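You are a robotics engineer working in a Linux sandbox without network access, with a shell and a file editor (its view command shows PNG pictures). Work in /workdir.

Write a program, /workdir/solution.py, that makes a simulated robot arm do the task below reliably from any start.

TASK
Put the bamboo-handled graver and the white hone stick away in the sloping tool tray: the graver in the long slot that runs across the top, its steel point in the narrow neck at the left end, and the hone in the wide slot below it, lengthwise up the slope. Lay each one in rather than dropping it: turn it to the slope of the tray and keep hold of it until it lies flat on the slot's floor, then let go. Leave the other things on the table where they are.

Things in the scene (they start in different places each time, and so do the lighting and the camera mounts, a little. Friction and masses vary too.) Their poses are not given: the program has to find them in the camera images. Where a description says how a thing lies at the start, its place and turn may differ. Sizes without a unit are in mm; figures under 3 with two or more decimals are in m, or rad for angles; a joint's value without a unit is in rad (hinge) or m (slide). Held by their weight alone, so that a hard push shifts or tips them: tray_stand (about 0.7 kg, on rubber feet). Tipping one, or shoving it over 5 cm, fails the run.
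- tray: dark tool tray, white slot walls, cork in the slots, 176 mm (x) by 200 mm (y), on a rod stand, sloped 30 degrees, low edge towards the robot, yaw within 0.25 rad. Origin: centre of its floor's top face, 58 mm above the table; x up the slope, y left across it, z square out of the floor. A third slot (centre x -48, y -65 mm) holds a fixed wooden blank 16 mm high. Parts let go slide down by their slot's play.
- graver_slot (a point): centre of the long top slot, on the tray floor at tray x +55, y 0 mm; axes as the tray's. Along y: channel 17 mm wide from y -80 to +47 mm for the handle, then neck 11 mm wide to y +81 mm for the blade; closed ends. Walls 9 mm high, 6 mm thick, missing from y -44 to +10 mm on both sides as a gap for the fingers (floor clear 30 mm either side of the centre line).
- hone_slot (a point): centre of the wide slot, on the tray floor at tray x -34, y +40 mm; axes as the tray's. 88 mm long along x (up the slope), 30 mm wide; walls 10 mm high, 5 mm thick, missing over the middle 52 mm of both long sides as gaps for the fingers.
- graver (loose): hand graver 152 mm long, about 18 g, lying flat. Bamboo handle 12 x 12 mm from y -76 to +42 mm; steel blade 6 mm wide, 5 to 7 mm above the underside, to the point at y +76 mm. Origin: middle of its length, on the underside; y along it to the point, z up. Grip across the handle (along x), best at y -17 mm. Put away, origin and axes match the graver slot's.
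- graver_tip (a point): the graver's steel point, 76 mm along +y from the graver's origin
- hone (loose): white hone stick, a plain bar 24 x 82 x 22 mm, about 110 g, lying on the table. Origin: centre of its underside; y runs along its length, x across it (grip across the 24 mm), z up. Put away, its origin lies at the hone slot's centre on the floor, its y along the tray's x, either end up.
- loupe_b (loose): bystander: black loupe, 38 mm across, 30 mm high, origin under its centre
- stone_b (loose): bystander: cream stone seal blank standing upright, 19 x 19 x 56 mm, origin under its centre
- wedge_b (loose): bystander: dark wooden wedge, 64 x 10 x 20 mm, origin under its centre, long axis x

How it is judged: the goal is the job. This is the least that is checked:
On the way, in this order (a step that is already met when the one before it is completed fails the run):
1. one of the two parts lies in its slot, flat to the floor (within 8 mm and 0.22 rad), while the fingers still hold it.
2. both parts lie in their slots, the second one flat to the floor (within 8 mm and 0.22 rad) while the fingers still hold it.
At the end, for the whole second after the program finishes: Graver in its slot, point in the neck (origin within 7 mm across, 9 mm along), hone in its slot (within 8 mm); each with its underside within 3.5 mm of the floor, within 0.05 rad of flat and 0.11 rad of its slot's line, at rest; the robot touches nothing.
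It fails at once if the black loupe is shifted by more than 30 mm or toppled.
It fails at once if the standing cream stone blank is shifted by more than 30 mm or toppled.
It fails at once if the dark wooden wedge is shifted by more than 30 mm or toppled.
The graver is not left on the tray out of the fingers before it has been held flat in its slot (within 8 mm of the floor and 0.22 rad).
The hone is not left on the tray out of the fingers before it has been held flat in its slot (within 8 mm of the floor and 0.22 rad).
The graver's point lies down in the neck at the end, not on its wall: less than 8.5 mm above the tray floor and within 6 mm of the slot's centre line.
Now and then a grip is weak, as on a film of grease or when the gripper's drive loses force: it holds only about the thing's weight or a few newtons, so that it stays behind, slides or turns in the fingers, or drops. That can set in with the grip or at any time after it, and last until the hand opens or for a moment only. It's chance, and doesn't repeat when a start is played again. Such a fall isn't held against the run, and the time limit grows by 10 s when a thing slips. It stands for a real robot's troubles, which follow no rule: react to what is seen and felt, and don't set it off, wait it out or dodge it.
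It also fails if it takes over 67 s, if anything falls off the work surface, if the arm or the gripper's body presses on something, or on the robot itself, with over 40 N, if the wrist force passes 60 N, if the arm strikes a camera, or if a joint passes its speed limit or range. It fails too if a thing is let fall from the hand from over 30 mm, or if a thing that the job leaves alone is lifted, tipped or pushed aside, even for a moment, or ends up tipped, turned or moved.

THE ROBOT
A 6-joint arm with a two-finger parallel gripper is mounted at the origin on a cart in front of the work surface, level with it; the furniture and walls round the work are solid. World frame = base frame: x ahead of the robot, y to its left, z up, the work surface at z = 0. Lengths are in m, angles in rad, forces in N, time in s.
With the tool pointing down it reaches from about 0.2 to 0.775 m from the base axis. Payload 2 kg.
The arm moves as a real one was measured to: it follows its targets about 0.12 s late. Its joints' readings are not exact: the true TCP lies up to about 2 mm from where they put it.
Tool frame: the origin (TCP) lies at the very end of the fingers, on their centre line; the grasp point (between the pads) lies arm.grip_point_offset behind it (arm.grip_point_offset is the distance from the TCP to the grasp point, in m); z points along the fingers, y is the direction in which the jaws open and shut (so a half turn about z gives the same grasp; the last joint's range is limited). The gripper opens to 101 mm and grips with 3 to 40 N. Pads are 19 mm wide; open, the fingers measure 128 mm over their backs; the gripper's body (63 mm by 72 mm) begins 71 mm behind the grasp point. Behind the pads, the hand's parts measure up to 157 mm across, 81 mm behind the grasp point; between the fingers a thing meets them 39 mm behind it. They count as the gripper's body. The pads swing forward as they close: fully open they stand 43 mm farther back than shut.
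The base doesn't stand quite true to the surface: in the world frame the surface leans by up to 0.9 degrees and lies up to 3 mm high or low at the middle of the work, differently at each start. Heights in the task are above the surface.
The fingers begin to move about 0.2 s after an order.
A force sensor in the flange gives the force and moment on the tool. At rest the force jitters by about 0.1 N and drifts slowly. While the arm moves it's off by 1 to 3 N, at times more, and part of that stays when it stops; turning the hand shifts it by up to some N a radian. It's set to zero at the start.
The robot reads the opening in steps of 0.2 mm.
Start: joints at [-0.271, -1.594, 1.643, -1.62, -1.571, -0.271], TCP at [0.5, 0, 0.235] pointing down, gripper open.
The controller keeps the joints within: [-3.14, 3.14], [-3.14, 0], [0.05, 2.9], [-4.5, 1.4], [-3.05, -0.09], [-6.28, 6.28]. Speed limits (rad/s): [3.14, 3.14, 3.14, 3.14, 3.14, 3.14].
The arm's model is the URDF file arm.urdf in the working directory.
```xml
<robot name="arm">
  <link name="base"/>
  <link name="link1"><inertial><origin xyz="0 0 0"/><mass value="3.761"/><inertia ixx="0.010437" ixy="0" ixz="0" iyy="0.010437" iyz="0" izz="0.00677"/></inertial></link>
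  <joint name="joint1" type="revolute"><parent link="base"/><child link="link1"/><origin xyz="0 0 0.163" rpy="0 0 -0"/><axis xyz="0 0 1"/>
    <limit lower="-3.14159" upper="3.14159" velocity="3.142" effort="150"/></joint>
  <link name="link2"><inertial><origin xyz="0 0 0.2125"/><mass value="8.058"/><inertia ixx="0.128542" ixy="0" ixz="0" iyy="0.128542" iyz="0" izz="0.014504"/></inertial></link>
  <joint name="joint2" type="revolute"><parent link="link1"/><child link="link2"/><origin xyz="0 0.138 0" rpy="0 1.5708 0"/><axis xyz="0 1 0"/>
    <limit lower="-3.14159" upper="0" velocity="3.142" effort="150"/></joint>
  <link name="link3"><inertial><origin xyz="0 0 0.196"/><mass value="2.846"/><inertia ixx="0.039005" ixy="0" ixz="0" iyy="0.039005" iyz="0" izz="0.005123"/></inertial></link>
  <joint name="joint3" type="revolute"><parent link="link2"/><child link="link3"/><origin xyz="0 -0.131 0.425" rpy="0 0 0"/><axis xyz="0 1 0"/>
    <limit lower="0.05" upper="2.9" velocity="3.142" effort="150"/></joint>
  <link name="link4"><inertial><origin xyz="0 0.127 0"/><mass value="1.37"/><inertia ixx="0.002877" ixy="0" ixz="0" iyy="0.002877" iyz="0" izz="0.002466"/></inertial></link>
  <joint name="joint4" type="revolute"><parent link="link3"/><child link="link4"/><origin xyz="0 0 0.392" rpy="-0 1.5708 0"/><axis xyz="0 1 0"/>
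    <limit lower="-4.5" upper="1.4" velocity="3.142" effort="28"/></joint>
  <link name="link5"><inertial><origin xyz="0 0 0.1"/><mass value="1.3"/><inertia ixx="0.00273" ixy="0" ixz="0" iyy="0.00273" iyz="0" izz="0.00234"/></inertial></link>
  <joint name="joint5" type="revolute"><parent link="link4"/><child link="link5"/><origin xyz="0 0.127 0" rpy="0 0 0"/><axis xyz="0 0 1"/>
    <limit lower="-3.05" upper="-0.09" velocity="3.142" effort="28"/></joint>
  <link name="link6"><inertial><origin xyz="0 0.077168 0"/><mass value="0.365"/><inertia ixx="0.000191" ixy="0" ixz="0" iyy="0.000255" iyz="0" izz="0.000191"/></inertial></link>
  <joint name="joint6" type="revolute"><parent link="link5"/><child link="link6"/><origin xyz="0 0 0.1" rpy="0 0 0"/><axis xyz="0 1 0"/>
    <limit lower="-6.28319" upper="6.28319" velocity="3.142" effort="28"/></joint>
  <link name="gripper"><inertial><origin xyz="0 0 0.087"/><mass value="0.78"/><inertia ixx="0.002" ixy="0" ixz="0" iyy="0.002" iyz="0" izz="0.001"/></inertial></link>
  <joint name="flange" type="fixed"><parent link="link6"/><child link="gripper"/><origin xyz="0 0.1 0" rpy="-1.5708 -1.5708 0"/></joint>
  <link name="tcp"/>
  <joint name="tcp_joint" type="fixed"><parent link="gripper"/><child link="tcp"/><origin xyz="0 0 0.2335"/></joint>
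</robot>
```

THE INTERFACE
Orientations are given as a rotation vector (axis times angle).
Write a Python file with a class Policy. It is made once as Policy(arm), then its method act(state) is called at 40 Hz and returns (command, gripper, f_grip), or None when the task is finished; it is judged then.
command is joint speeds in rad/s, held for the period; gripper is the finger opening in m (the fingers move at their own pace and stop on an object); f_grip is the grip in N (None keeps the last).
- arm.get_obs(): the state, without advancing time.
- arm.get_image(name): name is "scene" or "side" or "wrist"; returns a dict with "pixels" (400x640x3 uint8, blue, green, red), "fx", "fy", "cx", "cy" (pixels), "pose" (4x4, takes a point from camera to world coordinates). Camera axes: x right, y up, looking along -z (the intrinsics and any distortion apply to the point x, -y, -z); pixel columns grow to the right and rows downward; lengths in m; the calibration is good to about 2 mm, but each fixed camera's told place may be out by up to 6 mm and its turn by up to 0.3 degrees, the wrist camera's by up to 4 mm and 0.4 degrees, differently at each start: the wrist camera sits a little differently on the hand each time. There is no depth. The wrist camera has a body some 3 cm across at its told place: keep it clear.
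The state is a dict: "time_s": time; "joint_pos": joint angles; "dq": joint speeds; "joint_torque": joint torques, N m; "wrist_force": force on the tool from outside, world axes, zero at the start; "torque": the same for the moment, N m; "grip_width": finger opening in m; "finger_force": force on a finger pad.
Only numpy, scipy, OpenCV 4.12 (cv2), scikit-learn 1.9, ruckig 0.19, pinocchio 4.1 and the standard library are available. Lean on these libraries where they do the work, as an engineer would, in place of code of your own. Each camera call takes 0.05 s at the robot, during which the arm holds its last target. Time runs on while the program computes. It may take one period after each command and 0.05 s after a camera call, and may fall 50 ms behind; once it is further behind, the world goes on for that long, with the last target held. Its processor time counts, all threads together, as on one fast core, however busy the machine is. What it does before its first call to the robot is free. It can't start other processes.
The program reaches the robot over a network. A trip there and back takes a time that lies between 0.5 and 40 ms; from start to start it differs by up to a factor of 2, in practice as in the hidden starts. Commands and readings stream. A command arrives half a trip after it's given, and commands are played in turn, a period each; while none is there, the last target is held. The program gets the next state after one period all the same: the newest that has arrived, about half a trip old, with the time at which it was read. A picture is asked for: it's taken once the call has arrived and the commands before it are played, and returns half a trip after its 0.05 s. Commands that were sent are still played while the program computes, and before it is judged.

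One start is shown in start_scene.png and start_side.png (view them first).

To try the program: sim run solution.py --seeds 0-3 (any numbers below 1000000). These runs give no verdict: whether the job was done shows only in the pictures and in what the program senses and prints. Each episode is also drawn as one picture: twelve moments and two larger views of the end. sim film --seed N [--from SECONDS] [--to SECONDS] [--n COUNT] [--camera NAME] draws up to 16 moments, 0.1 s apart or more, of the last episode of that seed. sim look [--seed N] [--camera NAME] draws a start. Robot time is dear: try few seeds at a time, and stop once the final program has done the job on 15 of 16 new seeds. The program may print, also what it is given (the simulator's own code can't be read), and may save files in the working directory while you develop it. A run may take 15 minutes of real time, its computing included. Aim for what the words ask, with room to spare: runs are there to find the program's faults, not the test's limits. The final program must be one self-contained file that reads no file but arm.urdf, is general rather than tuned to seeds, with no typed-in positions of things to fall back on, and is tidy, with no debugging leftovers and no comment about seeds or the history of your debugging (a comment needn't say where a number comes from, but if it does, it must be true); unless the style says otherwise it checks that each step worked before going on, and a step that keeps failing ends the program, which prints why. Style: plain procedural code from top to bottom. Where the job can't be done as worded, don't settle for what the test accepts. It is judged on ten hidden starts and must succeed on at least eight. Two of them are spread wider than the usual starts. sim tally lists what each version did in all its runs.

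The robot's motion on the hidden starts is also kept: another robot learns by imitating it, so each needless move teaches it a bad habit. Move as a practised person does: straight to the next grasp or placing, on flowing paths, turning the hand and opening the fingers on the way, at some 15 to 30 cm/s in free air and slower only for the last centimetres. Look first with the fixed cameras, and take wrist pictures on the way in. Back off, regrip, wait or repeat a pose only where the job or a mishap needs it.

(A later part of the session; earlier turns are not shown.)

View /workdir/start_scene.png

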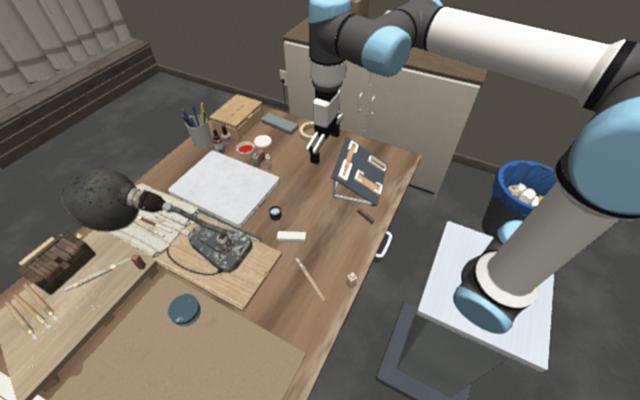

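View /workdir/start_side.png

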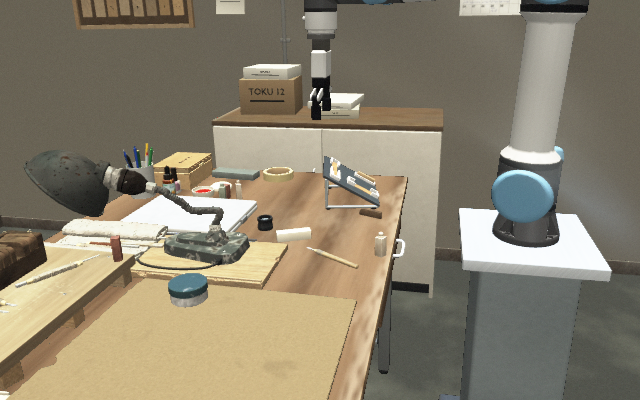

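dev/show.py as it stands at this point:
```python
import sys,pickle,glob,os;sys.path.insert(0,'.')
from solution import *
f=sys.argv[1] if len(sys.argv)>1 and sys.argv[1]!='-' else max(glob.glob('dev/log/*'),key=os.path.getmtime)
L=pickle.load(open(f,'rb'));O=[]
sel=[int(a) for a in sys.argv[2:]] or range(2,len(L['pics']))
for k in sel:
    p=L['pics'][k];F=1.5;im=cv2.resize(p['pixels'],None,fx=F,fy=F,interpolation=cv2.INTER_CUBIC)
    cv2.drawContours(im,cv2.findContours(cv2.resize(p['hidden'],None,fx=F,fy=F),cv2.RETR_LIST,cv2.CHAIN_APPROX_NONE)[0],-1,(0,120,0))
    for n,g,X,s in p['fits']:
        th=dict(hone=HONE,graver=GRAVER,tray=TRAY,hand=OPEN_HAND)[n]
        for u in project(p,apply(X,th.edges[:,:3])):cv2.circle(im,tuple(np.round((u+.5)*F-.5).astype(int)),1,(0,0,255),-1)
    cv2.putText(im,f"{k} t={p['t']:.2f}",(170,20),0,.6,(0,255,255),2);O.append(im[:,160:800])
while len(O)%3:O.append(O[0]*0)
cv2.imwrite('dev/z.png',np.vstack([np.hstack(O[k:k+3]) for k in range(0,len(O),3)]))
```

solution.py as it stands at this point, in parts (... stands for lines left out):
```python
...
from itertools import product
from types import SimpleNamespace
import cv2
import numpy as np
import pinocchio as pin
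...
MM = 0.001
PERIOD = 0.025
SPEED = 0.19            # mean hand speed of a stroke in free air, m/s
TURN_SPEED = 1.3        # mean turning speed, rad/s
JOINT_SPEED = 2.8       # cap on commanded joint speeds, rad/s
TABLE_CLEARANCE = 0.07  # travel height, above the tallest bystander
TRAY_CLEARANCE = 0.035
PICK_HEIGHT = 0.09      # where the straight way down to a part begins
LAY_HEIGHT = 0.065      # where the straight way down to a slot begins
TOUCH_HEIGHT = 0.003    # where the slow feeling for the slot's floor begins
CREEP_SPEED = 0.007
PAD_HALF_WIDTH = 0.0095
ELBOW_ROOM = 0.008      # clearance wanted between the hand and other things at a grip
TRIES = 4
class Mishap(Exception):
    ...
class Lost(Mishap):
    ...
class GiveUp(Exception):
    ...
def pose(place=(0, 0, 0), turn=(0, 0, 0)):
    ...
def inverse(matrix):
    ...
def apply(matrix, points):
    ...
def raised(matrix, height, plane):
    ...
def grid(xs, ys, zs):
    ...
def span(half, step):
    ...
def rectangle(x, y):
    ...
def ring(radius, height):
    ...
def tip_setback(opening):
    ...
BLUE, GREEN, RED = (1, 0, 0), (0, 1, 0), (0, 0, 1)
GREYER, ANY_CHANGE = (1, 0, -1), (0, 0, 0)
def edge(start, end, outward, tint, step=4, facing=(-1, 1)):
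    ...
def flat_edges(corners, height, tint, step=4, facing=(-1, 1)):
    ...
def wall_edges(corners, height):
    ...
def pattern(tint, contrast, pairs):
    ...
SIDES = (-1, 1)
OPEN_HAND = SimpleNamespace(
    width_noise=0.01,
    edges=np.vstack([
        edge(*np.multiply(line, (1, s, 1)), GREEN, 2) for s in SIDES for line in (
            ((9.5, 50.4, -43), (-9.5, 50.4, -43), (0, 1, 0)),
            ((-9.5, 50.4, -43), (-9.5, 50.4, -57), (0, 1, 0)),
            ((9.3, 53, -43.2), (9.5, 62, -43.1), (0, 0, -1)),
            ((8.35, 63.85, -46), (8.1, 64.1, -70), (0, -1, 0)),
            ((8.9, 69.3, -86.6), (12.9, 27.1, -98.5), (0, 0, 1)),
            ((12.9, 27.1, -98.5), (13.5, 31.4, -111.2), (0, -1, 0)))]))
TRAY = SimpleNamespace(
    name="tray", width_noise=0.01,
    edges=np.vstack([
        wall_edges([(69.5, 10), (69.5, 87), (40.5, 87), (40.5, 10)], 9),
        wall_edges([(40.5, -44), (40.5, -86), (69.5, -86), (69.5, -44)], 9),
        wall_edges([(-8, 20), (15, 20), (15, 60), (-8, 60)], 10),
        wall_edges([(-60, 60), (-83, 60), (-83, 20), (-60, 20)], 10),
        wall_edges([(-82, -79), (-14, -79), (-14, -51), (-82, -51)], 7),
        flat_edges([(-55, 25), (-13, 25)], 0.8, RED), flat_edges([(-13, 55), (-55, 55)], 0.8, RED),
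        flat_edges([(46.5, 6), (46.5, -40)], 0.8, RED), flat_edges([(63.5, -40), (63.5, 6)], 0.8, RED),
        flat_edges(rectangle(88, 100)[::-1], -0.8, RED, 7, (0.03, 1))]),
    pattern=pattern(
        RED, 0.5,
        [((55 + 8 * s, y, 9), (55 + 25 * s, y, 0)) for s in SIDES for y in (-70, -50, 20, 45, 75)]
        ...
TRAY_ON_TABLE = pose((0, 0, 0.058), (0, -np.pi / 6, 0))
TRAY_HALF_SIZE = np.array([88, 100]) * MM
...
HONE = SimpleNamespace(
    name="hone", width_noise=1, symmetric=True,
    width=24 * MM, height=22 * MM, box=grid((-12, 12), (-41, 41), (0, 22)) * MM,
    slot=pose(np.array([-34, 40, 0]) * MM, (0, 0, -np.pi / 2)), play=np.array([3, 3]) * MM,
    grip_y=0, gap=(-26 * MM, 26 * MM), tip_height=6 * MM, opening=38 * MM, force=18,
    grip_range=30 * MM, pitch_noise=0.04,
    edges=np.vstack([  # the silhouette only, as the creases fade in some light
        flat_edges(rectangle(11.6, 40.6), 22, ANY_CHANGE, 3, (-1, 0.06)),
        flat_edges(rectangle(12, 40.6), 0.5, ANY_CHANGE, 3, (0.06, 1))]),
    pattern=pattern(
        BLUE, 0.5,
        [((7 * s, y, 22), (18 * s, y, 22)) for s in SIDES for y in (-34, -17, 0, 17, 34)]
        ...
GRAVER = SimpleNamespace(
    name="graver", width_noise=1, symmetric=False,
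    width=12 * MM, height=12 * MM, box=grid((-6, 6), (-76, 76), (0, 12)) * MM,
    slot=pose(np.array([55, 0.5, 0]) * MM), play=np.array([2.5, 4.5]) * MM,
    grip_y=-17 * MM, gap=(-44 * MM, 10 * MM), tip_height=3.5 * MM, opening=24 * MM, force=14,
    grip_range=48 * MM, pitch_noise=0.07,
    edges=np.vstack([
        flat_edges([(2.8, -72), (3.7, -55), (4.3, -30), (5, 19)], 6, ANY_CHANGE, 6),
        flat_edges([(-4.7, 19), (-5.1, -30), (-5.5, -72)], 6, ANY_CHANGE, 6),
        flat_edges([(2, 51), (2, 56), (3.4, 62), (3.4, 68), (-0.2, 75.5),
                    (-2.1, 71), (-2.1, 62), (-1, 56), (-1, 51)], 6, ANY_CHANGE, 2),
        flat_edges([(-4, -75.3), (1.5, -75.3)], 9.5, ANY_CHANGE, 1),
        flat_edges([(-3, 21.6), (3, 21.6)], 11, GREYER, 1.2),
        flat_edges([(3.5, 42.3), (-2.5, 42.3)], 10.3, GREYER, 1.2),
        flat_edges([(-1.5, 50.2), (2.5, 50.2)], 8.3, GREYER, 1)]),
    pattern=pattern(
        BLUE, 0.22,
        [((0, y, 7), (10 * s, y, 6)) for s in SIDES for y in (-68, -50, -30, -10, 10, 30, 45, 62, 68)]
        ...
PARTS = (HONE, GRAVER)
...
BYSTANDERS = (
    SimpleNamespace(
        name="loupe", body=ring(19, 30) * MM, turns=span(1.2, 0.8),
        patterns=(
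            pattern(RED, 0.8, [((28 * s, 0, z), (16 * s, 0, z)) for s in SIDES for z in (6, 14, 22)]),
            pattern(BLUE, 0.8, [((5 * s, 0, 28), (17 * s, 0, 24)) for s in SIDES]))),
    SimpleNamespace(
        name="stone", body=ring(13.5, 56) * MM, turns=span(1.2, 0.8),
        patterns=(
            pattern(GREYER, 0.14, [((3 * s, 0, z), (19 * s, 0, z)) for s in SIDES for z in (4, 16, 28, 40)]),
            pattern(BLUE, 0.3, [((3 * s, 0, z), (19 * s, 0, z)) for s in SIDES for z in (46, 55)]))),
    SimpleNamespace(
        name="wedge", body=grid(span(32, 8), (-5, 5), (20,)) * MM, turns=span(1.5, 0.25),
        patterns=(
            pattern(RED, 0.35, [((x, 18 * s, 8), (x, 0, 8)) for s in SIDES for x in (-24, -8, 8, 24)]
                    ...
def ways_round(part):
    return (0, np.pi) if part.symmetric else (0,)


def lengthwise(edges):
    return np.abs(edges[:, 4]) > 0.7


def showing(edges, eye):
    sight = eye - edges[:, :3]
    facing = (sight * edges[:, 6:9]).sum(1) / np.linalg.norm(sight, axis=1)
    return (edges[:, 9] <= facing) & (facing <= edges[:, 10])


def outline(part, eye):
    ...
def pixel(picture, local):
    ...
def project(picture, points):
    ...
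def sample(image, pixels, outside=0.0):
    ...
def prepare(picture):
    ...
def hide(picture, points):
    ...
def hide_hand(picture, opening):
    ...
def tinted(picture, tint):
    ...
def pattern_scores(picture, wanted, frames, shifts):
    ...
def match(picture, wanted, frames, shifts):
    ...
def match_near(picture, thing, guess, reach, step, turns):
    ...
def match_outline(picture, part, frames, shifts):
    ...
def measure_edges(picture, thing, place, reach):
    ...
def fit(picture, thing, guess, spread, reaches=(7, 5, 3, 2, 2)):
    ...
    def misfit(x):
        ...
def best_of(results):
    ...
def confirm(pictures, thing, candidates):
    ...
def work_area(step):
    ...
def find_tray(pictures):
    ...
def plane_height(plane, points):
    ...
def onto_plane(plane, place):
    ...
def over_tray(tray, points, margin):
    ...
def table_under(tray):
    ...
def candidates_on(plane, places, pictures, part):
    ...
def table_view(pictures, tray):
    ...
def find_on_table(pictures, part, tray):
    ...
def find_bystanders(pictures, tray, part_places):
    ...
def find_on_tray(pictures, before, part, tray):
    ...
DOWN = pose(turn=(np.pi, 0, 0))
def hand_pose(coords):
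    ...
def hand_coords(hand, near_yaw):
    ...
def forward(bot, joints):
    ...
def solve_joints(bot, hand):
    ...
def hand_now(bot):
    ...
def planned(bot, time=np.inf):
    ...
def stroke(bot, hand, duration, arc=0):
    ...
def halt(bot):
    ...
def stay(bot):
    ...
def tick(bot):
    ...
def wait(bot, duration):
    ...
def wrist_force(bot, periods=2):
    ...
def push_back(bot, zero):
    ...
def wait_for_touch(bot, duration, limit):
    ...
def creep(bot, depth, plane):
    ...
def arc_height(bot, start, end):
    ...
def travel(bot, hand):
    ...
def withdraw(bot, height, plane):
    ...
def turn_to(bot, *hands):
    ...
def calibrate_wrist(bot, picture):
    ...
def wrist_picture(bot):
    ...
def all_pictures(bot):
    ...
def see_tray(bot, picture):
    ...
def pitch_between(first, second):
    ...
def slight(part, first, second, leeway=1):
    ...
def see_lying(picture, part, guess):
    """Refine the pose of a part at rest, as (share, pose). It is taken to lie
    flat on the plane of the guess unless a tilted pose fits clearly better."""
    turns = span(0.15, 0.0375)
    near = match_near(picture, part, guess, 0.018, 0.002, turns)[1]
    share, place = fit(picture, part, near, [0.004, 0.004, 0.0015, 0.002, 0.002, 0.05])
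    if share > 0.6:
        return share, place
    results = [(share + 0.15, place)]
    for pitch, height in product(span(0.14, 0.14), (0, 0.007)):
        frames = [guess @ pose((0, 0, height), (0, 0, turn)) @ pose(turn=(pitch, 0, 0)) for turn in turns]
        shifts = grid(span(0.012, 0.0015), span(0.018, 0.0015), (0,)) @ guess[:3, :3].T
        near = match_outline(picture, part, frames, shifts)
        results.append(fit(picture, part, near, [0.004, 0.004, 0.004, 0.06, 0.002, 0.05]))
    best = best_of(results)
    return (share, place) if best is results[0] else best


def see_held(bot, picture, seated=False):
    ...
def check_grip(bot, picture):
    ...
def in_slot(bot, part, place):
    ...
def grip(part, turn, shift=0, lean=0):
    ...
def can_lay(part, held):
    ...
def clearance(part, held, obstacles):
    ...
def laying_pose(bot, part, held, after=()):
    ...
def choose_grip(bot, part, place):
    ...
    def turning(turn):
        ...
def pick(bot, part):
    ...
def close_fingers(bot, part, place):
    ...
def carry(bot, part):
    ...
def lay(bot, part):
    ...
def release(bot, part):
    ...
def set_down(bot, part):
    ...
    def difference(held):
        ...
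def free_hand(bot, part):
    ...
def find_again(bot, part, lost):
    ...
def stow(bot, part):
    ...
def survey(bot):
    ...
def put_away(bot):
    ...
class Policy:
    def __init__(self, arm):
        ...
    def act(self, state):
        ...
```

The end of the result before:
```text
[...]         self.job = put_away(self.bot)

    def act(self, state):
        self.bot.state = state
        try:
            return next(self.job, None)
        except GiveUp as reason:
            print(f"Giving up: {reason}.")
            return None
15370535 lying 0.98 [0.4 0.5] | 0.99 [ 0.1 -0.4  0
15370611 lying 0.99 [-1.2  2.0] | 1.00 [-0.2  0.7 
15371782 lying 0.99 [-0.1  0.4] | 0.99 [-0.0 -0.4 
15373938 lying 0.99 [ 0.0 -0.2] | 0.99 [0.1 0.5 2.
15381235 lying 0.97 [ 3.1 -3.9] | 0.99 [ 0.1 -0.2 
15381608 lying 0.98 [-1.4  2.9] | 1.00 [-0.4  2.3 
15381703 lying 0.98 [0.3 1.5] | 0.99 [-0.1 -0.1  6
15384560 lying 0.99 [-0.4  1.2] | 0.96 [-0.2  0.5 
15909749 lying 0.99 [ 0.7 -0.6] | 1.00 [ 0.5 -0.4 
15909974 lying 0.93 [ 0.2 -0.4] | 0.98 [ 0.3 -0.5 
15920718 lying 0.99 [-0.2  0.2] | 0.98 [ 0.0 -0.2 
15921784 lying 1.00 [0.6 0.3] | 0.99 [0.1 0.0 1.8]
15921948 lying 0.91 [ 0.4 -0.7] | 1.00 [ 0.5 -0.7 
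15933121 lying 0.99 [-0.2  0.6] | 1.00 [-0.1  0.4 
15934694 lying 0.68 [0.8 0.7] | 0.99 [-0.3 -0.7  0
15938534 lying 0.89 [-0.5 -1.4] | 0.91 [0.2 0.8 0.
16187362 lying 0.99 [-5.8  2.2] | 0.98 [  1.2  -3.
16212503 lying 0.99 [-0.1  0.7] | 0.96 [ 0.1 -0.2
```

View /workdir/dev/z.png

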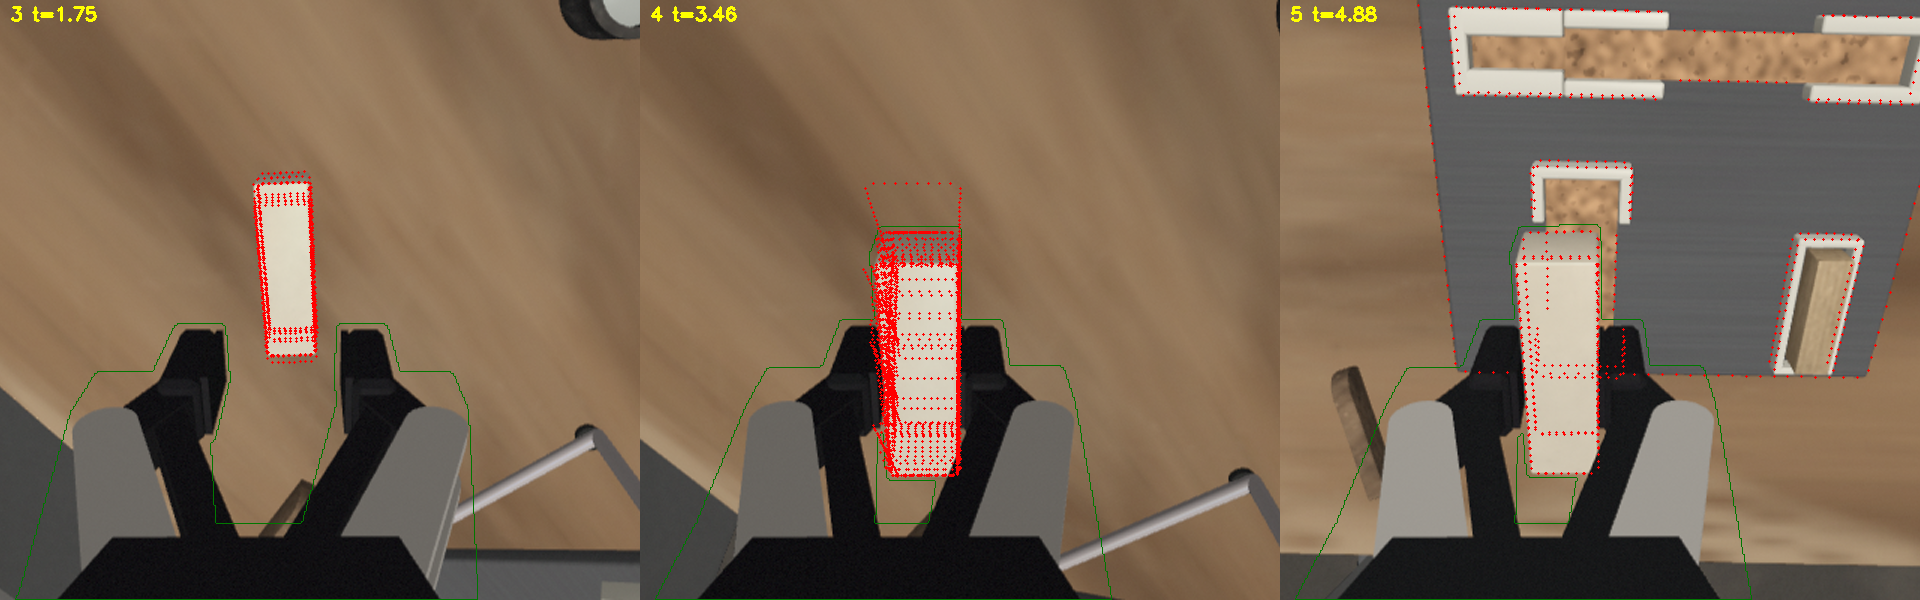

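```bash
cd /workdir && cat > dev/t8.py <<'X'
import sys,pickle,glob,time;sys.path.insert(0,'.')
import solution
from solution import *
np.set_printoptions(precision=1,suppress=True,linewidth=200,floatmode='fixed')
def vec(T): return np.r_[T[:3,3],pin.log3(T[:3,:3])]*1000
rng=np.random.default_rng(0)
for th in PARTS:
  for f in sorted(glob.glob('dev/log/*')):
    L=pickle.load(open(f,'rb'))
    P=[p for p in L['pics'][3:] if p['fits'] and p['fits'][0][0]==th.name][:1]
    if not P or P[0]['part'] or L['tray'] is None: continue
    p=P[0];prepare(p);hide_hand(p,p['width'])
    G=onto_plane(table_under(L['tray']),p['fits'][0][2]);s,Y=see_lying(p,th,G);G=onto_plane(table_under(L['tray']),Y)
    R=[];t=time.process_time()
    for k in range(20):
        g=G@pose(rng.uniform(-1,1,3)*(.008,.008,.002),(0,0,rng.uniform(-.08,.08)));s2,Z=see_lying(p,th,g);R.append(np.r_[s2*100,vec(inverse(Y)@Z)])
    R=np.array(R);print(th.name,f[8:16],f'{s:.2f} min {R[:,0].min():.0f}',abs(R[:,1:]).max(0),f'{(time.process_time()-t)*50:.0f}ms')
X
python dev/t8.py
```

```text
hone 15370535 0.98 min 97 [  0.2   1.1   1.9 141.2   1.5  11.4] 58ms
hone 15370611 0.99 min 98 [  0.2   1.4   2.2 137.8   0.3  10.2] 31ms
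hone 15371782 0.99 min 97 [ 0.0  0.7  1.5 28.8  0.1  0.9] 27ms
hone 15373938 0.99 min 97 [0.1 0.4 1.0 0.1 0.0 0.4] 8ms
hone 15381235 0.97 min 97 [ 0.1  0.7  1.1 15.1  1.8  0.7] 77ms
hone 15381608 0.98 min 65 [  0.1   3.4   5.5 126.7   0.6   1.6] 25ms
hone 15381703 0.98 min 96 [  0.2   1.1   2.4 129.4   1.0   8.4] 72ms
hone 15384560 0.99 min 94 [ 0.1  0.6  1.4 17.4  0.1  2.6] 11ms
hone 15526713 0.96 min 87 [ 0.2  6.3  9.5 73.6  0.0  0.8] 11ms
hone 15909749 0.99 min 93 [0.1 0.4 1.1 0.0 0.0 0.3] 8ms
hone 15909974 0.93 min 91 [  0.1   3.4   4.5 177.8   0.6   4.8] 15ms
hone 15920718 0.99 min 85 [  0.2   3.8   4.7 178.8   1.6   6.2] 24ms
hone 15921784 1.00 min 98 [0.0 0.3 0.8 0.1 0.0 0.9] 7ms
hone 15921948 0.91 min 86 [0.0 0.4 0.8 0.1 0.0 0.3] 8ms
hone 15924356 1.00 min 96 [ 0.0  0.9  2.0 32.9  0.0  0.5] 11ms
hone 15933121 0.99 min 94 [0.0 0.3 0.8 0.1 0.0 0.2] 8ms
hone 15934694 0.68 min 67 [ 0.4  5.2  8.5 81.4  0.4  3.8] 69ms
hone 15938534 0.89 min 70 [0.1 0.8 2.1 0.0 0.0 0.7] 8ms
hone 15942536 0.97 min 62 [ 0.4  6.7  9.0 90.5  0.9  4.1] 67ms
hone 16187362 0.99 min 97 [  0.1   1.4   2.0 133.1   0.9   9.0] 33ms
hone 16212503 0.99 min 95 [0.1 0.4 1.0 0.1 0.0 0.2] 7ms
graver 15370535 0.90 min 90 [0.1 0.2 0.9 0.2 0.0 0.4] 7ms
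graver 15370611 0.88 min 78 [0.0 0.4 2.0 0.2 0.0 0.8] 7ms
graver 15371782 0.88 min 88 [0.0 0.2 0.7 0.2 0.0 0.1] 7ms
graver 15373938 0.20 min 17 [ 5.2  0.5  1.8  0.0  0.0 92.2] 74ms
graver 15381235 0.95 min 81 [0.1 0.4 2.3 0.2 0.0 0.3] 7ms
graver 15381608 0.89 min 89 [0.0 0.2 0.9 0.2 0.0 0.3] 7ms
graver 15381703 0.94 min 86 [0.0 0.3 1.5 0.2 0.0 0.5] 6ms
graver 15384560 0.95 min 88 [0.1 0.3 1.6 0.2 0.0 0.8] 6ms
graver 15526713 0.90 min 89 [0.1 0.3 1.0 0.2 0.0 0.7] 6ms
graver 15909749 0.87 min 86 [0.1 0.2 1.3 0.2 0.0 0.9] 6ms
graver 15909974 0.84 min 83 [0.1 0.3 0.8 0.2 0.0 2.9] 7ms
graver 15920718 0.94 min 91 [0.0 0.3 1.2 0.2 0.0 0.3] 7ms
graver 15921948 0.96 min 95 [0.0 0.2 0.6 0.2 0.0 0.4] 6ms
graver 15924356 0.94 min 92 [0.0 0.2 1.2 0.2 0.0 0.3] 6ms
graver 15933121 0.90 min 86 [0.0 0.2 1.1 0.3 0.0 0.1] 6ms
graver 15934694 0.91 min 90 [0.0 0.2 0.7 0.3 0.0 0.2] 6ms
graver 15938534 0.97 min 95 [0.0 0.1 0.7 0.2 0.0 0.2] 6ms
graver 15942536 0.90 min 83 [0.1 0.8 1.8 0.3 0.0 0.5] 6ms
graver 16187362 0.87 min 79 [0.1 0.3 2.2 0.2 0.0 0.3] 6ms
graver 16212503 0.95 min 87 [0.1 0.3 1.6 0.2 0.0 0.4] 6ms
```

```bash
cd /workdir && cat > dev/t9.py <<'X'
import sys,pickle,glob,time;sys.path.insert(0,'.')
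import solution
from solution import *
np.set_printoptions(precision=1,suppress=True,linewidth=200,floatmode='fixed')
def vec(T): return np.r_[T[:3,3],pin.log3(T[:3,:3])]*1000
rng=np.random.default_rng(0)
th=HONE
for f in sorted(glob.glob('dev/log/*')):
    L=pickle.load(open(f,'rb'))
    P=[p for p in L['pics'][3:] if p['fits'] and p['fits'][0][0]==th.name][:1]
    if not P or P[0]['part'] or L['tray'] is None: continue
    p=P[0];prepare(p);hide_hand(p,p['width'])
    G=onto_plane(table_under(L['tray']),p['fits'][0][2]);s,Y=see_lying(p,th,G);G=onto_plane(table_under(L['tray']),Y)
    o=f[8:16]+f' {s:.2f} eye {(inverse(G)@p["pose"])[:3,3]*1000}'
    for k in range(3):
        g=G@pose(rng.uniform(-1,1,3)*(.008,.008,.002),(0,0,rng.uniform(-.08,.08)))
        n=match_near(p,th,g,.018,.002,span(.15,.0375))[1];s2,Z=fit(p,th,n,[0.004, 0.004, 0.0015, 0.002, 0.002, 0.05])
        o+=f' | {vec(inverse(G)@n)[[0,1,2,5]]} {s2:.2f} {vec(inverse(G)@Z)[1:3]}'
    print(o)
X
python dev/t9.py; python dev/show.py dev/log/15934694.pkl 3; cp dev/z.png dev/z1.png;python dev/show.py dev/log/15942536.pkl 3; cp dev/z.png dev/z2.png; python dev/show.py dev/log/15526713.pkl 3; python -c "
import cv2,numpy as np
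cv2.imwrite('dev/z.png',np.hstack([cv2.resize(cv2.imread(f'dev/{n}.png')[100:450,170:470],None,fx=2,fy=2) for n in('z1','z2','z')]))"
```

View /workdir/dev/z.png

```text
15370535 0.98 eye [-22.5 -91.8 267.0] | [  0.2   0.3  -1.8 -13.6] 0.50 [ 4.5 -1.7] | [ 0.1 -0.6  0.4 -9.3] 0.50 [4.0 0.5] | [ -0.2  -1.0   1.3 -14.5] 0.99 [-0.7  1.0]
15370611 0.99 eye [-17.3 -90.9 264.0] | [ 0.2  0.7  0.9 -0.7] 0.50 [5.1 1.0] | [ 0.4  0.7 -0.8  1.1] 0.50 [ 5.4 -0.7] | [-0.1  0.2  0.7  0.2] 0.99 [0.5 0.8]
15371782 0.99 eye [ -3.9 -98.0 262.7] | [-0.3 -0.6  2.0  5.3] 0.99 [-0.2  1.0] | [-0.1  0.4  0.8 -3.8] 0.50 [4.9 0.9] | [-0.2 -0.5  0.1 -4.8] 0.99 [-0.0  0.4]
15373938 0.99 eye [-15.0 -96.3 264.9] | [ 0.1 -1.9  1.7  7.7] 0.97 [-0.3  0.6] | [ 0.1 -1.6  0.4 -3.9] 0.98 [-0.1 -0.1] | [-0.1 -0.8 -1.1 -3.8] 0.99 [ 0.2 -0.6]
15381235 0.97 eye [-12.7 -96.3 268.7] | [-0.2 -3.9  1.1  6.4] 0.50 [-3.6  1.2] | [-0.2 -2.8 -0.7  1.5] 0.50 [ 1.5 -0.5] | [-0.3 -3.3 -1.1 -3.7] 0.50 [ 1.6 -0.9]
15381608 0.98 eye [ -2.8 -96.5 256.7] | [-0.3  1.2 -1.6  7.8] 0.50 [ 6.4 -1.5] | [-0.2  0.9 -1.2  8.9] 0.65 [ 2.4 -1.3] | [ 0.2  0.2  0.5 10.6] 0.98 [0.7 1.3]
15381703 0.98 eye [-15.8 -92.1 264.1] | [-0.0 -0.7 -0.0 -6.8] 0.96 [-0.5  1.5] | [-0.1 -0.1  1.8 -7.6] 0.50 [3.9 1.9] | [-0.1 -0.2  0.1 -0.4] 0.50 [4.2 0.2]
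15384560 0.99 eye [-20.3 -97.3 260.5] | [-0.1 -0.8  0.8  3.9] 0.99 [-0.2  1.5] | [-0.0 -0.8  1.7  8.8] 1.00 [-0.3  1.8] | [-0.1 -0.8  1.9  3.8] 1.00 [-0.3  1.9]
15526713 0.96 eye [ -4.1 -97.1 256.8] | [-0.2 -0.3  1.6  6.0] 0.99 [-0.3  1.8] | [-0.0 -0.3  1.2 11.5] 0.98 [-0.3  1.7] | [-0.3  0.7 -0.2 13.3] 0.50 [ 5.2 -0.1]
15909749 0.99 eye [-13.7 -97.6 265.3] | [-0.2 -1.8  0.5 -3.4] 0.98 [-0.1 -0.4] | [-0.4 -1.9  1.0  2.0] 0.97 [-0.2 -0.1] | [-0.1 -2.4  1.4 -2.3] 0.96 [-0.3  0.1]
15909974 0.93 eye [ -5.9 -97.7 268.7] | [ 0.1 -1.4  1.9 -3.2] 0.91 [-0.3  0.5] | [ 0.1 -1.4  1.6 -4.0] 0.91 [-0.3  0.3] | [ 0.2 -1.3  0.3 -4.1] 0.94 [-0.1 -0.3]
15920718 0.99 eye [-10.1 -96.1 261.5] | [-0.1  0.9 -0.8  2.5] 0.50 [ 5.2 -0.7] | [-0.3 -0.9  1.8  3.5] 0.91 [-0.2  0.8] | [-0.2 -0.5  1.4  0.9] 0.86 [-0.2  0.7]
15921784 1.00 eye [ -12.5 -104.4  265.0] | [ 0.1 -1.4 -1.8  1.0] 0.98 [ 0.3 -0.5] | [ 0.1 -0.8 -2.0 -3.7] 0.97 [ 0.3 -0.6] | [ 0.2 -1.4 -0.9  1.8] 0.99 [ 0.1 -0.1]
15921948 0.91 eye [ -2.8 -99.0 263.2] | [ 0.1 -1.6  1.5 -1.7] 0.93 [-0.3  0.1] | [-0.1 -1.1 -0.0 10.7] 0.91 [ 0.0 -0.7] | [-0.1 -1.3 -0.9  7.1] 0.92 [ 0.1 -1.0]
15924356 1.00 eye [  -4.4 -100.2  261.5] | [ 0.3  0.5 -0.6 16.5] 0.99 [-0.0  0.3] | [ 0.1 -0.1  1.5  9.5] 1.00 [-0.2  1.0] | [ 0.3 -0.9  1.7  6.1] 1.00 [-0.2  1.1]
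15933121 0.99 eye [-11.7 -96.3 258.6] | [ 0.3  0.4 -1.4  1.0] 0.96 [0.2 0.1] | [-0.1  0.2 -0.4  5.1] 0.99 [-0.1  0.6] | [-0.0  0.2 -1.2  3.2] 0.97 [0.1 0.2]
15934694 0.68 eye [-10.9 -93.6 260.9] | [-0.2 -0.9  1.9  4.0] 0.50 [3.8 2.0] | [-0.3 -1.4  1.9  7.0] 0.68 [-0.5  1.8] | [-0.1 -1.0  0.7  0.8] 0.62 [-0.1  0.9]
15938534 0.89 eye [-13.9 -93.3 256.5] | [-0.0 -2.6  1.8 -4.3] 0.73 [-0.7  0.4] | [-0.3 -1.9 -1.3  1.6] 0.92 [ 0.2 -1.9] | [-0.1 -0.9 -1.6  3.3] 0.93 [ 0.3 -2.1]
15942536 0.97 eye [-11.8 -99.0 263.7] | [-0.6 -5.9  1.7  4.5] 0.56 [-5.7  1.6] | [-0.4 -5.0 -1.7 -1.2] 0.50 [-0.2 -1.6] | [-0.2 -5.6 -0.0  5.5] 0.54 [-4.9  0.2]
16187362 0.99 eye [-15.8 -91.2 261.8] | [-0.0  0.9  0.8  3.2] 0.50 [5.2 0.9] | [ 0.2  0.8 -1.6  0.1] 0.96 [ 0.9 -0.1] | [ 0.1  1.1 -0.0 15.3] 0.50 [5.4 0.1]
16212503 0.99 eye [-21.7 -97.5 260.2] | [-0.0 -1.3  1.2  1.0] 1.00 [-0.2  1.3] | [ 0.2 -0.6  0.6  4.2] 1.00 [-0.1  1.0] | [ 0.2  0.1 -0.5 -7.9] 0.98 [0.1 0.8]
```

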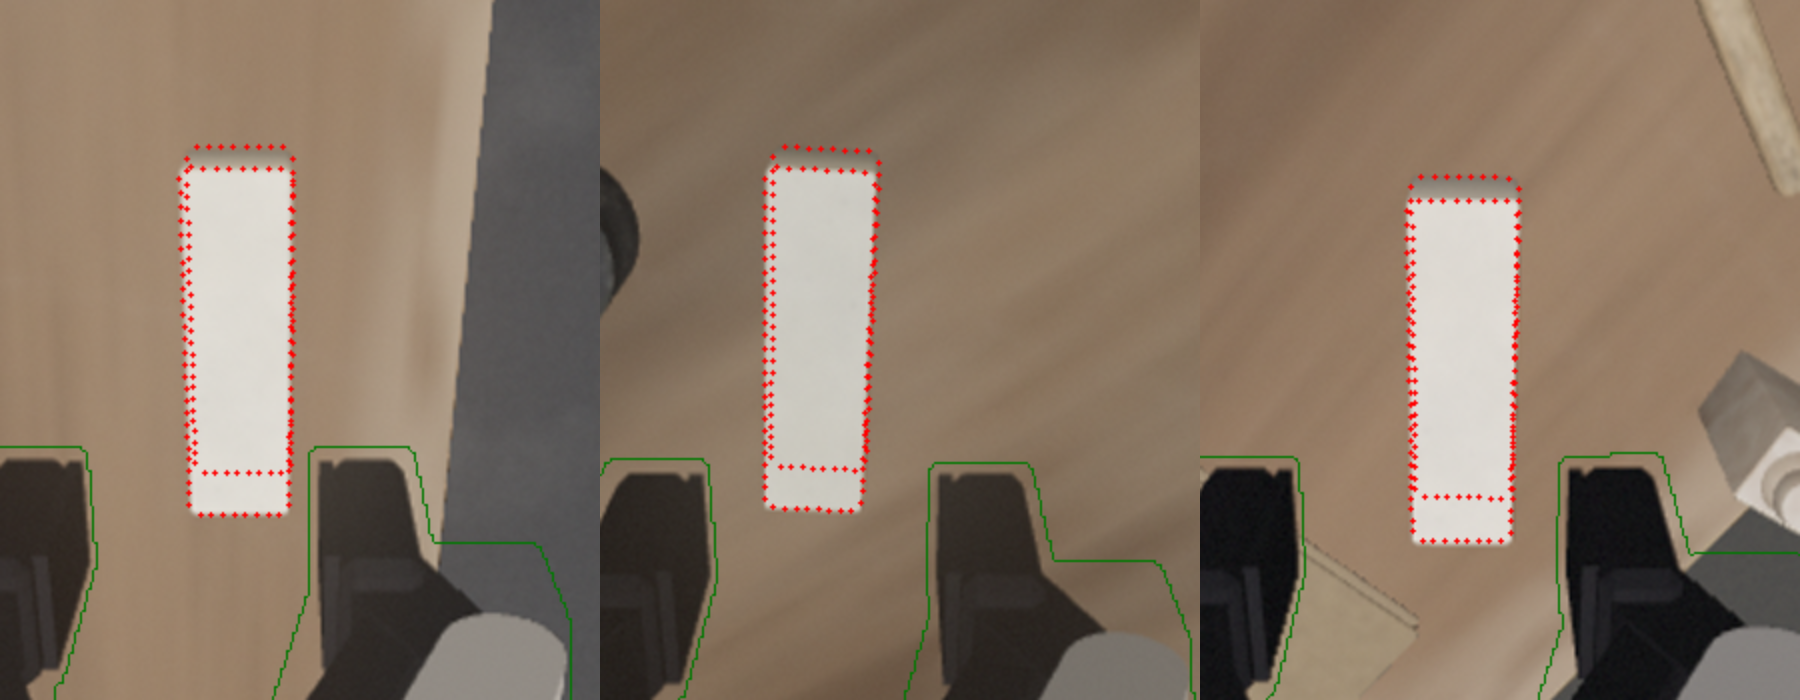

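```bash
cd /workdir && python - <<'X'
s=open('solution.py').read()
old="""    share, place = fit(picture, part, near, [0.004, 0.004, 0.0015, 0.002, 0.002, 0.05])
    if share > 0.6:
"""
new="""    flat = [0.004, 0.004, 0.0015, 0.002, 0.002, 0.05]
    share, place = best_of([fit(picture, part, near @ pose((0, along, 0)), flat, (3, 3, 2, 2))
                            for along in span(0.005, 0.0025)])
    if share > 0.6:
"""
assert old in s
open('solution.py','w').write(s.replace(old,new))
X
python dev/t8.py
```

```text
hone 15370535 0.99 min 96 [0.1 0.3 0.9 0.1 0.0 0.2] 17ms
hone 15370611 0.99 min 95 [0.1 0.3 1.1 0.0 0.0 0.3] 17ms
hone 15371782 0.99 min 98 [0.0 0.3 0.7 0.1 0.0 0.2] 17ms
hone 15373938 0.99 min 97 [0.1 0.3 1.0 0.1 0.0 0.2] 16ms
hone 15381235 0.97 min 97 [ 0.1  0.7  1.1 15.1  1.8  0.7] 86ms
hone 15381608 0.91 min 90 [0.0 0.3 1.0 0.1 0.0 0.5] 16ms
hone 15381703 0.96 min 79 [0.1 0.4 1.6 0.0 0.0 0.4] 17ms
hone 15384560 0.99 min 94 [0.1 0.4 1.1 0.1 0.0 0.4] 16ms
hone 15526713 0.97 min 90 [0.0 0.3 1.0 0.1 0.0 0.7] 16ms
hone 15909749 0.99 min 94 [0.1 0.4 1.1 0.0 0.0 0.3] 16ms
hone 15909974 0.98 min 91 [0.0 0.3 0.8 0.1 0.0 0.3] 16ms
hone 15920718 0.99 min 86 [0.0 0.3 0.8 0.1 0.0 0.3] 16ms
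hone 15921784 1.00 min 98 [0.0 0.3 0.8 0.1 0.0 1.2] 16ms
hone 15921948 0.94 min 89 [0.0 0.4 0.8 0.1 0.0 0.3] 16ms
hone 15924356 1.00 min 96 [0.0 0.2 0.6 0.1 0.0 0.3] 16ms
hone 15933121 0.99 min 95 [0.0 0.3 0.8 0.1 0.0 0.4] 16ms
hone 15934694 0.67 min 60 [ 0.4  5.2  8.5 66.1  0.3  3.1] 37ms
hone 15938534 0.90 min 72 [0.1 0.6 2.0 0.0 0.0 0.5] 17ms
hone 15942536 0.60 min 62 [  0.4   5.4   8.8 163.2   1.6   8.4] 65ms
hone 16187362 0.99 min 94 [0.1 0.3 1.1 0.1 0.0 0.3] 17ms
hone 16212503 0.99 min 95 [0.1 0.4 1.3 0.1 0.0 0.2] 17ms
graver 15370535 0.91 min 90 [0.1 0.3 1.1 0.2 0.0 0.4] 16ms
graver 15370611 0.88 min 80 [0.0 0.3 1.9 0.2 0.0 0.9] 15ms
graver 15371782 0.89 min 89 [0.0 0.2 0.7 0.2 0.0 0.2] 15ms
graver 15373938 0.13 min 11 [  7.6   1.9   6.1   8.8   0.6 150.5] 92ms
graver 15381235 0.96 min 81 [0.1 0.4 2.2 0.2 0.0 0.4] 16ms
graver 15381608 0.89 min 89 [0.1 0.2 1.1 0.3 0.0 0.7] 16ms
graver 15381703 0.94 min 88 [0.1 0.4 1.7 0.2 0.0 0.6] 16ms
graver 15384560 0.95 min 89 [0.1 0.3 1.4 0.2 0.0 0.4] 16ms
graver 15526713 0.91 min 90 [0.1 0.3 1.0 0.2 0.0 0.8] 16ms
graver 15909749 0.87 min 87 [0.1 0.2 1.3 0.2 0.0 1.1] 16ms
graver 15909974 0.85 min 84 [0.1 0.3 0.8 0.2 0.0 2.2] 16ms
graver 15920718 0.94 min 93 [0.0 0.2 1.0 0.3 0.0 0.4] 16ms
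graver 15921948 0.96 min 95 [0.0 0.1 0.6 0.2 0.0 0.4] 16ms
graver 15924356 0.94 min 93 [0.0 0.2 1.1 0.2 0.0 0.4] 16ms
graver 15933121 0.90 min 83 [0.7 0.3 1.2 0.3 0.0 7.9] 16ms
graver 15934694 0.91 min 91 [0.0 0.2 0.7 0.3 0.0 0.3] 16ms
graver 15938534 0.97 min 95 [0.0 0.2 0.7 0.2 0.0 0.1] 15ms
graver 15942536 0.91 min 87 [0.1 0.6 1.3 0.5 0.0 0.3] 15ms
graver 16187362 0.88 min 79 [0.0 0.3 2.1 0.3 0.0 0.6] 16ms
graver 16212503 0.95 min 88 [0.1 0.3 1.6 0.2 0.0 0.6] 15ms
```

```bash
cd /workdir && cat > dev/t9.py <<'X'
import sys,pickle,glob,time;sys.path.insert(0,'.')
import solution
from solution import *
np.set_printoptions(precision=1,suppress=True,linewidth=200,floatmode='fixed')
def vec(T): return np.r_[T[:3,3],pin.log3(T[:3,:3])]*1000
th=HONE
for f in sorted(glob.glob('dev/log/*')):
    L=pickle.load(open(f,'rb'))
    P=[p for p in L['pics'][3:] if p['fits'] and p['fits'][0][0]==th.name][:1]
    if not P or P[0]['part'] or L['tray'] is None: continue
    p=P[0];prepare(p);hide_hand(p,p['width'])
    g=p['fits'][0][1];n=match_near(p,th,g,.018,.002,span(.15,.0375))[1]
    o=f[8:16]+f' zfinaltable {(inverse(table_under(L["tray"]))@g)[2,3]*1000:5.1f}'
    for sz in (.0015,.004):
      o+=' ||'
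      for a in span(.005,.0025):
        s2,Z=fit(p,th,n@pose((0,a,0)),[0.004, 0.004, sz, 0.002, 0.002, 0.05],(3,3,2,2))
        o+=f' {s2:.2f} {vec(inverse(g)@Z)[1:3]}'
    print(o)
X
python dev/t9.py
```

```text
15370535 zfinaltable   0.2 || 0.00 [-5.0 -0.0] 0.99 [-0.1  0.4] 0.99 [-0.1  0.4] 0.50 [4.4 0.0] 0.50 [ 4.5 -0.0] || 0.00 [-5.0 -0.2] 0.99 [-0.2  0.7] 0.99 [-0.2  0.6] 0.86 [  6.3 -10.3] 0.50 [ 4.5 -0.2]
15370611 zfinaltable  -1.7 || 0.00 [-5.0 -0.0] 0.96 [-1.0  1.5] 0.96 [-1.0  1.4] 0.50 [3.8 0.0] 0.50 [ 3.8 -0.0] || 0.00 [-5.0 -0.1] 0.99 [-1.3  2.4] 0.99 [-1.3  2.4] 0.95 [ 5.5 -9.4] 0.50 [ 3.9 -0.2]
15371782 zfinaltable  -0.1 || 0.00 [-5.0 -0.0] 0.99 [-0.3  0.4] 0.99 [-0.3  0.4] 0.99 [-0.3  0.3] 0.50 [ 4.8 -0.0] || 0.00 [-5.0 -0.2] 0.99 [-0.3  0.5] 0.99 [-0.4  0.5] 0.99 [-0.3  0.5] 0.50 [ 4.8 -0.2]
15373938 zfinaltable  -1.0 || 0.00 [-5.1 -0.0] 0.00 [-2.6 -0.0] 0.98 [1.2 0.5] 0.98 [1.2 0.4] 0.50 [5.6 0.0] || 0.00 [-5.1 -0.0] 0.00 [-2.6 -0.0] 0.99 [1.1 0.5] 0.98 [1.1 0.4] 0.50 [5.6 0.2]
15381235 zfinaltable  -0.5 || 0.00 [-5.0 -0.0] 0.00 [-2.5 -0.0] 0.50 [0.4 0.0] 0.50 [4.7 0.1] 0.50 [ 4.7 -0.0] || 0.00 [-5.0 -0.1] 0.00 [-2.5 -0.0] 0.50 [0.3 0.2] 0.85 [  6.5 -10.1] 0.50 [ 4.7 -0.0]
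15381608 zfinaltable  -2.1 || 0.00 [-5.0  0.0] 0.83 [-0.5  1.6] 0.80 [-0.5  1.4] 0.76 [ 1.8 -0.9] 0.50 [4.8 0.0] || 0.00 [-5.0  0.0] 0.98 [-1.2  3.8] 0.98 [-1.1  3.7] 0.78 [ 2.0 -1.5] 0.50 [4.8 0.1]
15381703 zfinaltable   0.7 || 0.00 [-5.0 -0.0] 0.98 [-0.5  1.3] 0.98 [-0.5  1.2] 0.50 [4.3 0.0] 0.50 [ 4.3 -0.0] || 0.00 [-5.0 -0.2] 1.00 [-0.7  1.9] 1.00 [-0.7  1.9] 0.94 [ 6.1 -9.8] 0.50 [ 4.3 -0.2]
15384560 zfinaltable  -0.2 || 0.00 [-5.1 -0.0] 0.00 [-2.6 -0.0] 0.98 [0.3 1.2] 0.98 [0.3 1.2] 0.49 [5.6 0.0] || 0.00 [-5.1 -0.2] 0.00 [-2.6 -0.2] 1.00 [-0.0  1.9] 1.00 [-0.0  1.8] 0.49 [5.6 0.0]
15526713 zfinaltable  -2.0 || 0.00 [-5.1  0.0] 0.00 [-2.6  0.0] 0.83 [-0.2  1.5] 0.79 [ 1.9 -0.9] 0.50 [5.0 0.0] || 0.00 [-5.1  0.1] 0.00 [-2.6  0.1] 0.98 [-1.0  3.7] 0.81 [ 2.3 -1.7] 0.50 [5.0 0.1]
15909749 zfinaltable  -0.3 || 0.00 [-5.0 -0.0] 0.00 [-2.5 -0.0] 0.99 [ 1.8 -0.4] 0.99 [ 1.8 -0.5] 0.50 [6.1 0.0] || 0.00 [-5.0 -0.2] 0.00 [-2.5 -0.1] 0.99 [ 1.9 -0.7] 0.99 [ 1.9 -0.8] 0.50 [6.0 0.1]
15909974 zfinaltable  -0.7 || 0.00 [-5.1 -0.0] 0.00 [-2.6 -0.0] 0.99 [0.7 0.0] 0.98 [0.8 0.0] 0.50 [ 5.4 -0.0] || 0.00 [-5.1 -0.2] 0.00 [-2.6 -0.2] 0.98 [0.7 0.1] 0.98 [ 0.8 -0.0] 0.50 [ 5.4 -0.0]
15920718 zfinaltable  -0.9 || 0.00 [-5.0 -0.0] 0.00 [-2.5 -0.0] 0.98 [0.3 0.7] 0.98 [0.3 0.6] 0.50 [5.4 0.0] || 0.00 [-5.0 -0.1] 0.00 [-2.5 -0.1] 0.99 [0.2 1.1] 0.99 [0.2 1.0] 0.50 [5.4 0.1]
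15921784 zfinaltable   0.6 || 0.00 [-5.9 -0.0] 0.00 [-3.4 -0.0] 0.99 [ 1.7 -0.1] 0.99 [ 1.8 -0.1] 0.99 [ 1.8 -0.2] || 0.00 [-5.9 -0.1] 0.00 [-3.4 -0.1] 1.00 [ 1.8 -0.1] 0.99 [ 1.8 -0.2] 0.99 [ 1.8 -0.3]
15921948 zfinaltable  -1.0 || 0.00 [-5.1 -0.0] 0.00 [-2.6 -0.0] 0.97 [ 0.5 -0.1] 0.91 [ 0.4 -0.1] 0.50 [ 5.2 -0.0] || 0.00 [-5.1 -0.1] 0.00 [-2.6 -0.1] 0.92 [ 0.4 -0.1] 0.91 [ 0.4 -0.1] 0.50 [ 5.2 -0.0]
15924356 zfinaltable   1.6 || 0.00 [-5.7 -0.1] 0.00 [-3.2 -0.1] 1.00 [ 0.1 -0.6] 1.00 [ 0.1 -0.6] 0.50 [ 5.3 -0.0] || 0.00 [-5.7 -0.4] 0.00 [-3.2 -0.3] 1.00 [ 0.2 -0.8] 1.00 [ 0.2 -0.9] 0.50 [ 5.3 -0.1]
15933121 zfinaltable  -1.3 || 0.00 [-5.0 -0.0] 0.00 [-2.5 -0.0] 0.97 [-0.2  1.5] 0.96 [-0.1  1.4] 0.50 [ 5.2 -0.0] || 0.00 [-5.0 -0.2] 0.00 [-2.5 -0.2] 0.99 [-0.4  2.2] 0.99 [-0.4  2.2] 0.50 [ 5.2 -0.1]
15934694 zfinaltable   1.6 || 0.00 [-5.1 -0.0] 0.00 [-2.6 -0.0] 0.68 [ 0.2 -0.1] 0.50 [4.5 0.0] 0.50 [ 4.5 -0.0] || 0.00 [-5.1 -0.2] 0.00 [-2.6 -0.3] 0.68 [ 0.2 -0.1] 0.92 [  6.5 -10.7] 0.50 [ 4.6 -0.3]
15938534 zfinaltable  -2.6 || 0.00 [-5.1  0.0] 0.00 [-2.6  0.0] 0.93 [1.0 0.1] 0.50 [4.6 0.1] 0.50 [4.6 0.0] || 0.00 [-5.1  0.2] 0.00 [-2.6  0.2] 0.93 [1.0 0.2] 0.97 [ 6.2 -8.7] 0.50 [4.5 0.1]
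15942536 zfinaltable  -1.4 || 0.00 [-5.0 -0.0] 0.56 [0.7 0.3] 0.53 [0.9 0.1] 0.52 [ 0.9 -0.1] 0.50 [ 4.7 -0.0] || 0.00 [-5.0 -0.0] 0.56 [-0.6  2.6] 0.53 [0.4 1.0] 0.51 [ 1.4 -0.8] 0.50 [ 4.7 -0.0]
16187362 zfinaltable  -1.7 || 0.00 [-5.1 -0.0] 0.96 [-0.8  1.6] 0.96 [-0.7  1.6] 0.50 [4.2 0.1] 0.50 [ 4.2 -0.0] || 0.00 [-5.1 -0.0] 0.99 [-1.0  2.6] 0.99 [-1.0  2.6] 0.95 [ 5.9 -9.4] 0.50 [ 4.2 -0.1]
16212503 zfinaltable  -0.5 || 0.00 [-5.2 -0.0] 0.00 [-2.7 -0.0] 0.98 [0.0 0.9] 0.98 [-0.0  1.3] 0.50 [5.4 0.0] || 0.00 [-5.2 -0.2] 0.00 [-2.7 -0.1] 1.00 [-0.3  1.6] 1.00 [-0.2  1.6] 0.50 [5.4 0.0]
```

```bash
cd /workdir && python - <<'X'
s=open('solution.py').read()
old=s[s.index("    flat = [0.004, 0.004, 0.0015"):s.index("    if share > 0.6:\n        return share, place\n    results")]
new="""    flat = [0.004, 0.004, 0.0015, 0.002, 0.002, 0.05]
    share, place = best_of(fit(picture, look, near @ pose((0, along, 0)), flat, (3, 3, 2, 2))
                           for look, along in product(looks(part), span(0.003, 0.003)))
"""
s=s.replace(old,new)
old="""def showing(edges, eye):"""
new='''def looks(part):
    """The edges to try on a part at rest. The foot of the hone's end may blend
    into the table, and then the crease above it shows instead."""
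    if part is not HONE:
        return [part]
    top = flat_edges(rectangle(11.6, 40.6), 22, BLUE, 3)
    edges = np.vstack([part.edges[lengthwise(part.edges)], top[~lengthwise(top)]])
    return [part, SimpleNamespace(name=part.name, width_noise=part.width_noise, edges=edges)]


def showing(edges, eye):'''
s=s.replace(old,new)
open('solution.py','w').write(s)
X
python dev/t8.py
```

```text
hone 15370535 0.99 min 97 [0.1 0.3 0.9 0.2 0.0 0.1] 21ms
hone 15370611 0.99 min 96 [0.1 0.3 1.0 0.2 0.0 0.2] 21ms
hone 15371782 0.99 min 97 [0.0 0.3 0.9 0.2 0.0 0.3] 20ms
hone 15373938 0.99 min 98 [0.1 0.9 1.7 0.2 0.0 0.3] 20ms
hone 15381235 0.99 min 98 [0.1 0.3 0.7 0.2 0.0 0.4] 20ms
hone 15381608 0.97 min 89 [0.0 0.6 1.3 0.2 0.0 0.2] 20ms
hone 15381703 0.96 min 82 [0.1 0.4 1.6 0.2 0.0 0.4] 21ms
hone 15384560 0.99 min 94 [0.1 0.4 1.1 0.1 0.0 0.4] 21ms
hone 15526713 0.97 min 88 [0.0 0.7 1.6 0.3 0.0 0.9] 20ms
hone 15909749 1.00 min 99 [0.1 1.0 1.8 0.2 0.0 0.6] 20ms
hone 15909974 1.00 min 98 [0.0 0.6 1.3 0.2 0.0 0.2] 20ms
hone 15920718 1.00 min 98 [0.0 0.2 0.7 0.2 0.0 0.2] 20ms
hone 15921784 1.00 min 98 [0.1 0.7 1.4 0.1 0.0 1.1] 19ms
hone 15921948 1.00 min 98 [0.0 0.2 0.7 0.2 0.0 0.5] 19ms
hone 15924356 1.00 min 97 [0.0 0.3 0.8 0.2 0.0 0.3] 18ms
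hone 15933121 1.00 min 96 [0.0 0.3 0.8 0.2 0.0 0.3] 20ms
hone 15934694 0.96 min 69 [0.1 0.5 2.6 0.1 0.0 0.9] 21ms
hone 15938534 1.00 min 98 [0.1 0.3 0.8 0.3 0.0 0.6] 20ms
hone 15942536 0.99 min 94 [0.1 0.3 1.1 0.2 0.0 1.0] 20ms
hone 16187362 0.99 min 95 [0.1 0.4 1.0 0.1 0.0 0.4] 19ms
hone 16212503 0.99 min 95 [0.1 0.5 1.4 0.2 0.0 0.2] 20ms
graver 15370535 0.91 min 90 [0.1 0.2 0.8 0.2 0.0 0.9] 12ms
graver 15370611 0.88 min 80 [0.1 0.4 2.0 0.2 0.0 0.7] 11ms
graver 15371782 0.89 min 89 [0.0 0.2 0.7 0.2 0.0 0.2] 11ms
graver 15373938 0.12 min 11 [  8.3   1.9   9.3 129.9   3.3 160.8] 85ms
graver 15381235 0.96 min 81 [0.1 0.4 2.2 0.2 0.0 0.3] 11ms
graver 15381608 0.89 min 89 [0.0 0.2 0.9 0.3 0.0 0.3] 11ms
graver 15381703 0.94 min 86 [0.1 0.3 1.6 0.2 0.0 0.5] 11ms
graver 15384560 0.95 min 89 [0.1 0.2 1.4 0.3 0.0 0.5] 11ms
graver 15526713 0.90 min 90 [0.1 0.3 1.0 0.2 0.0 0.5] 11ms
graver 15909749 0.87 min 86 [0.1 0.3 1.3 0.2 0.0 1.1] 11ms
graver 15909974 0.84 min 83 [0.1 0.3 0.8 0.2 0.0 2.7] 11ms
graver 15920718 0.95 min 91 [0.0 0.3 1.3 0.2 0.0 0.4] 11ms
graver 15921948 0.96 min 95 [0.0 0.2 0.6 0.2 0.0 0.3] 11ms
graver 15924356 0.94 min 92 [0.0 0.2 1.1 0.2 0.0 0.3] 11ms
graver 15933121 0.90 min 81 [0.2 0.2 1.1 0.3 0.0 2.0] 11ms
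graver 15934694 0.91 min 90 [0.0 0.2 0.7 0.3 0.0 0.2] 11ms
graver 15938534 0.97 min 96 [0.0 0.1 0.6 0.2 0.0 0.1] 10ms
graver 15942536 0.90 min 85 [0.1 0.6 1.5 0.4 0.0 0.3] 11ms
graver 16187362 0.87 min 80 [0.1 0.3 2.1 0.2 0.0 0.8] 11ms
graver 16212503 0.95 min 88 [0.1 0.2 1.5 0.2 0.0 0.3] 11ms
```

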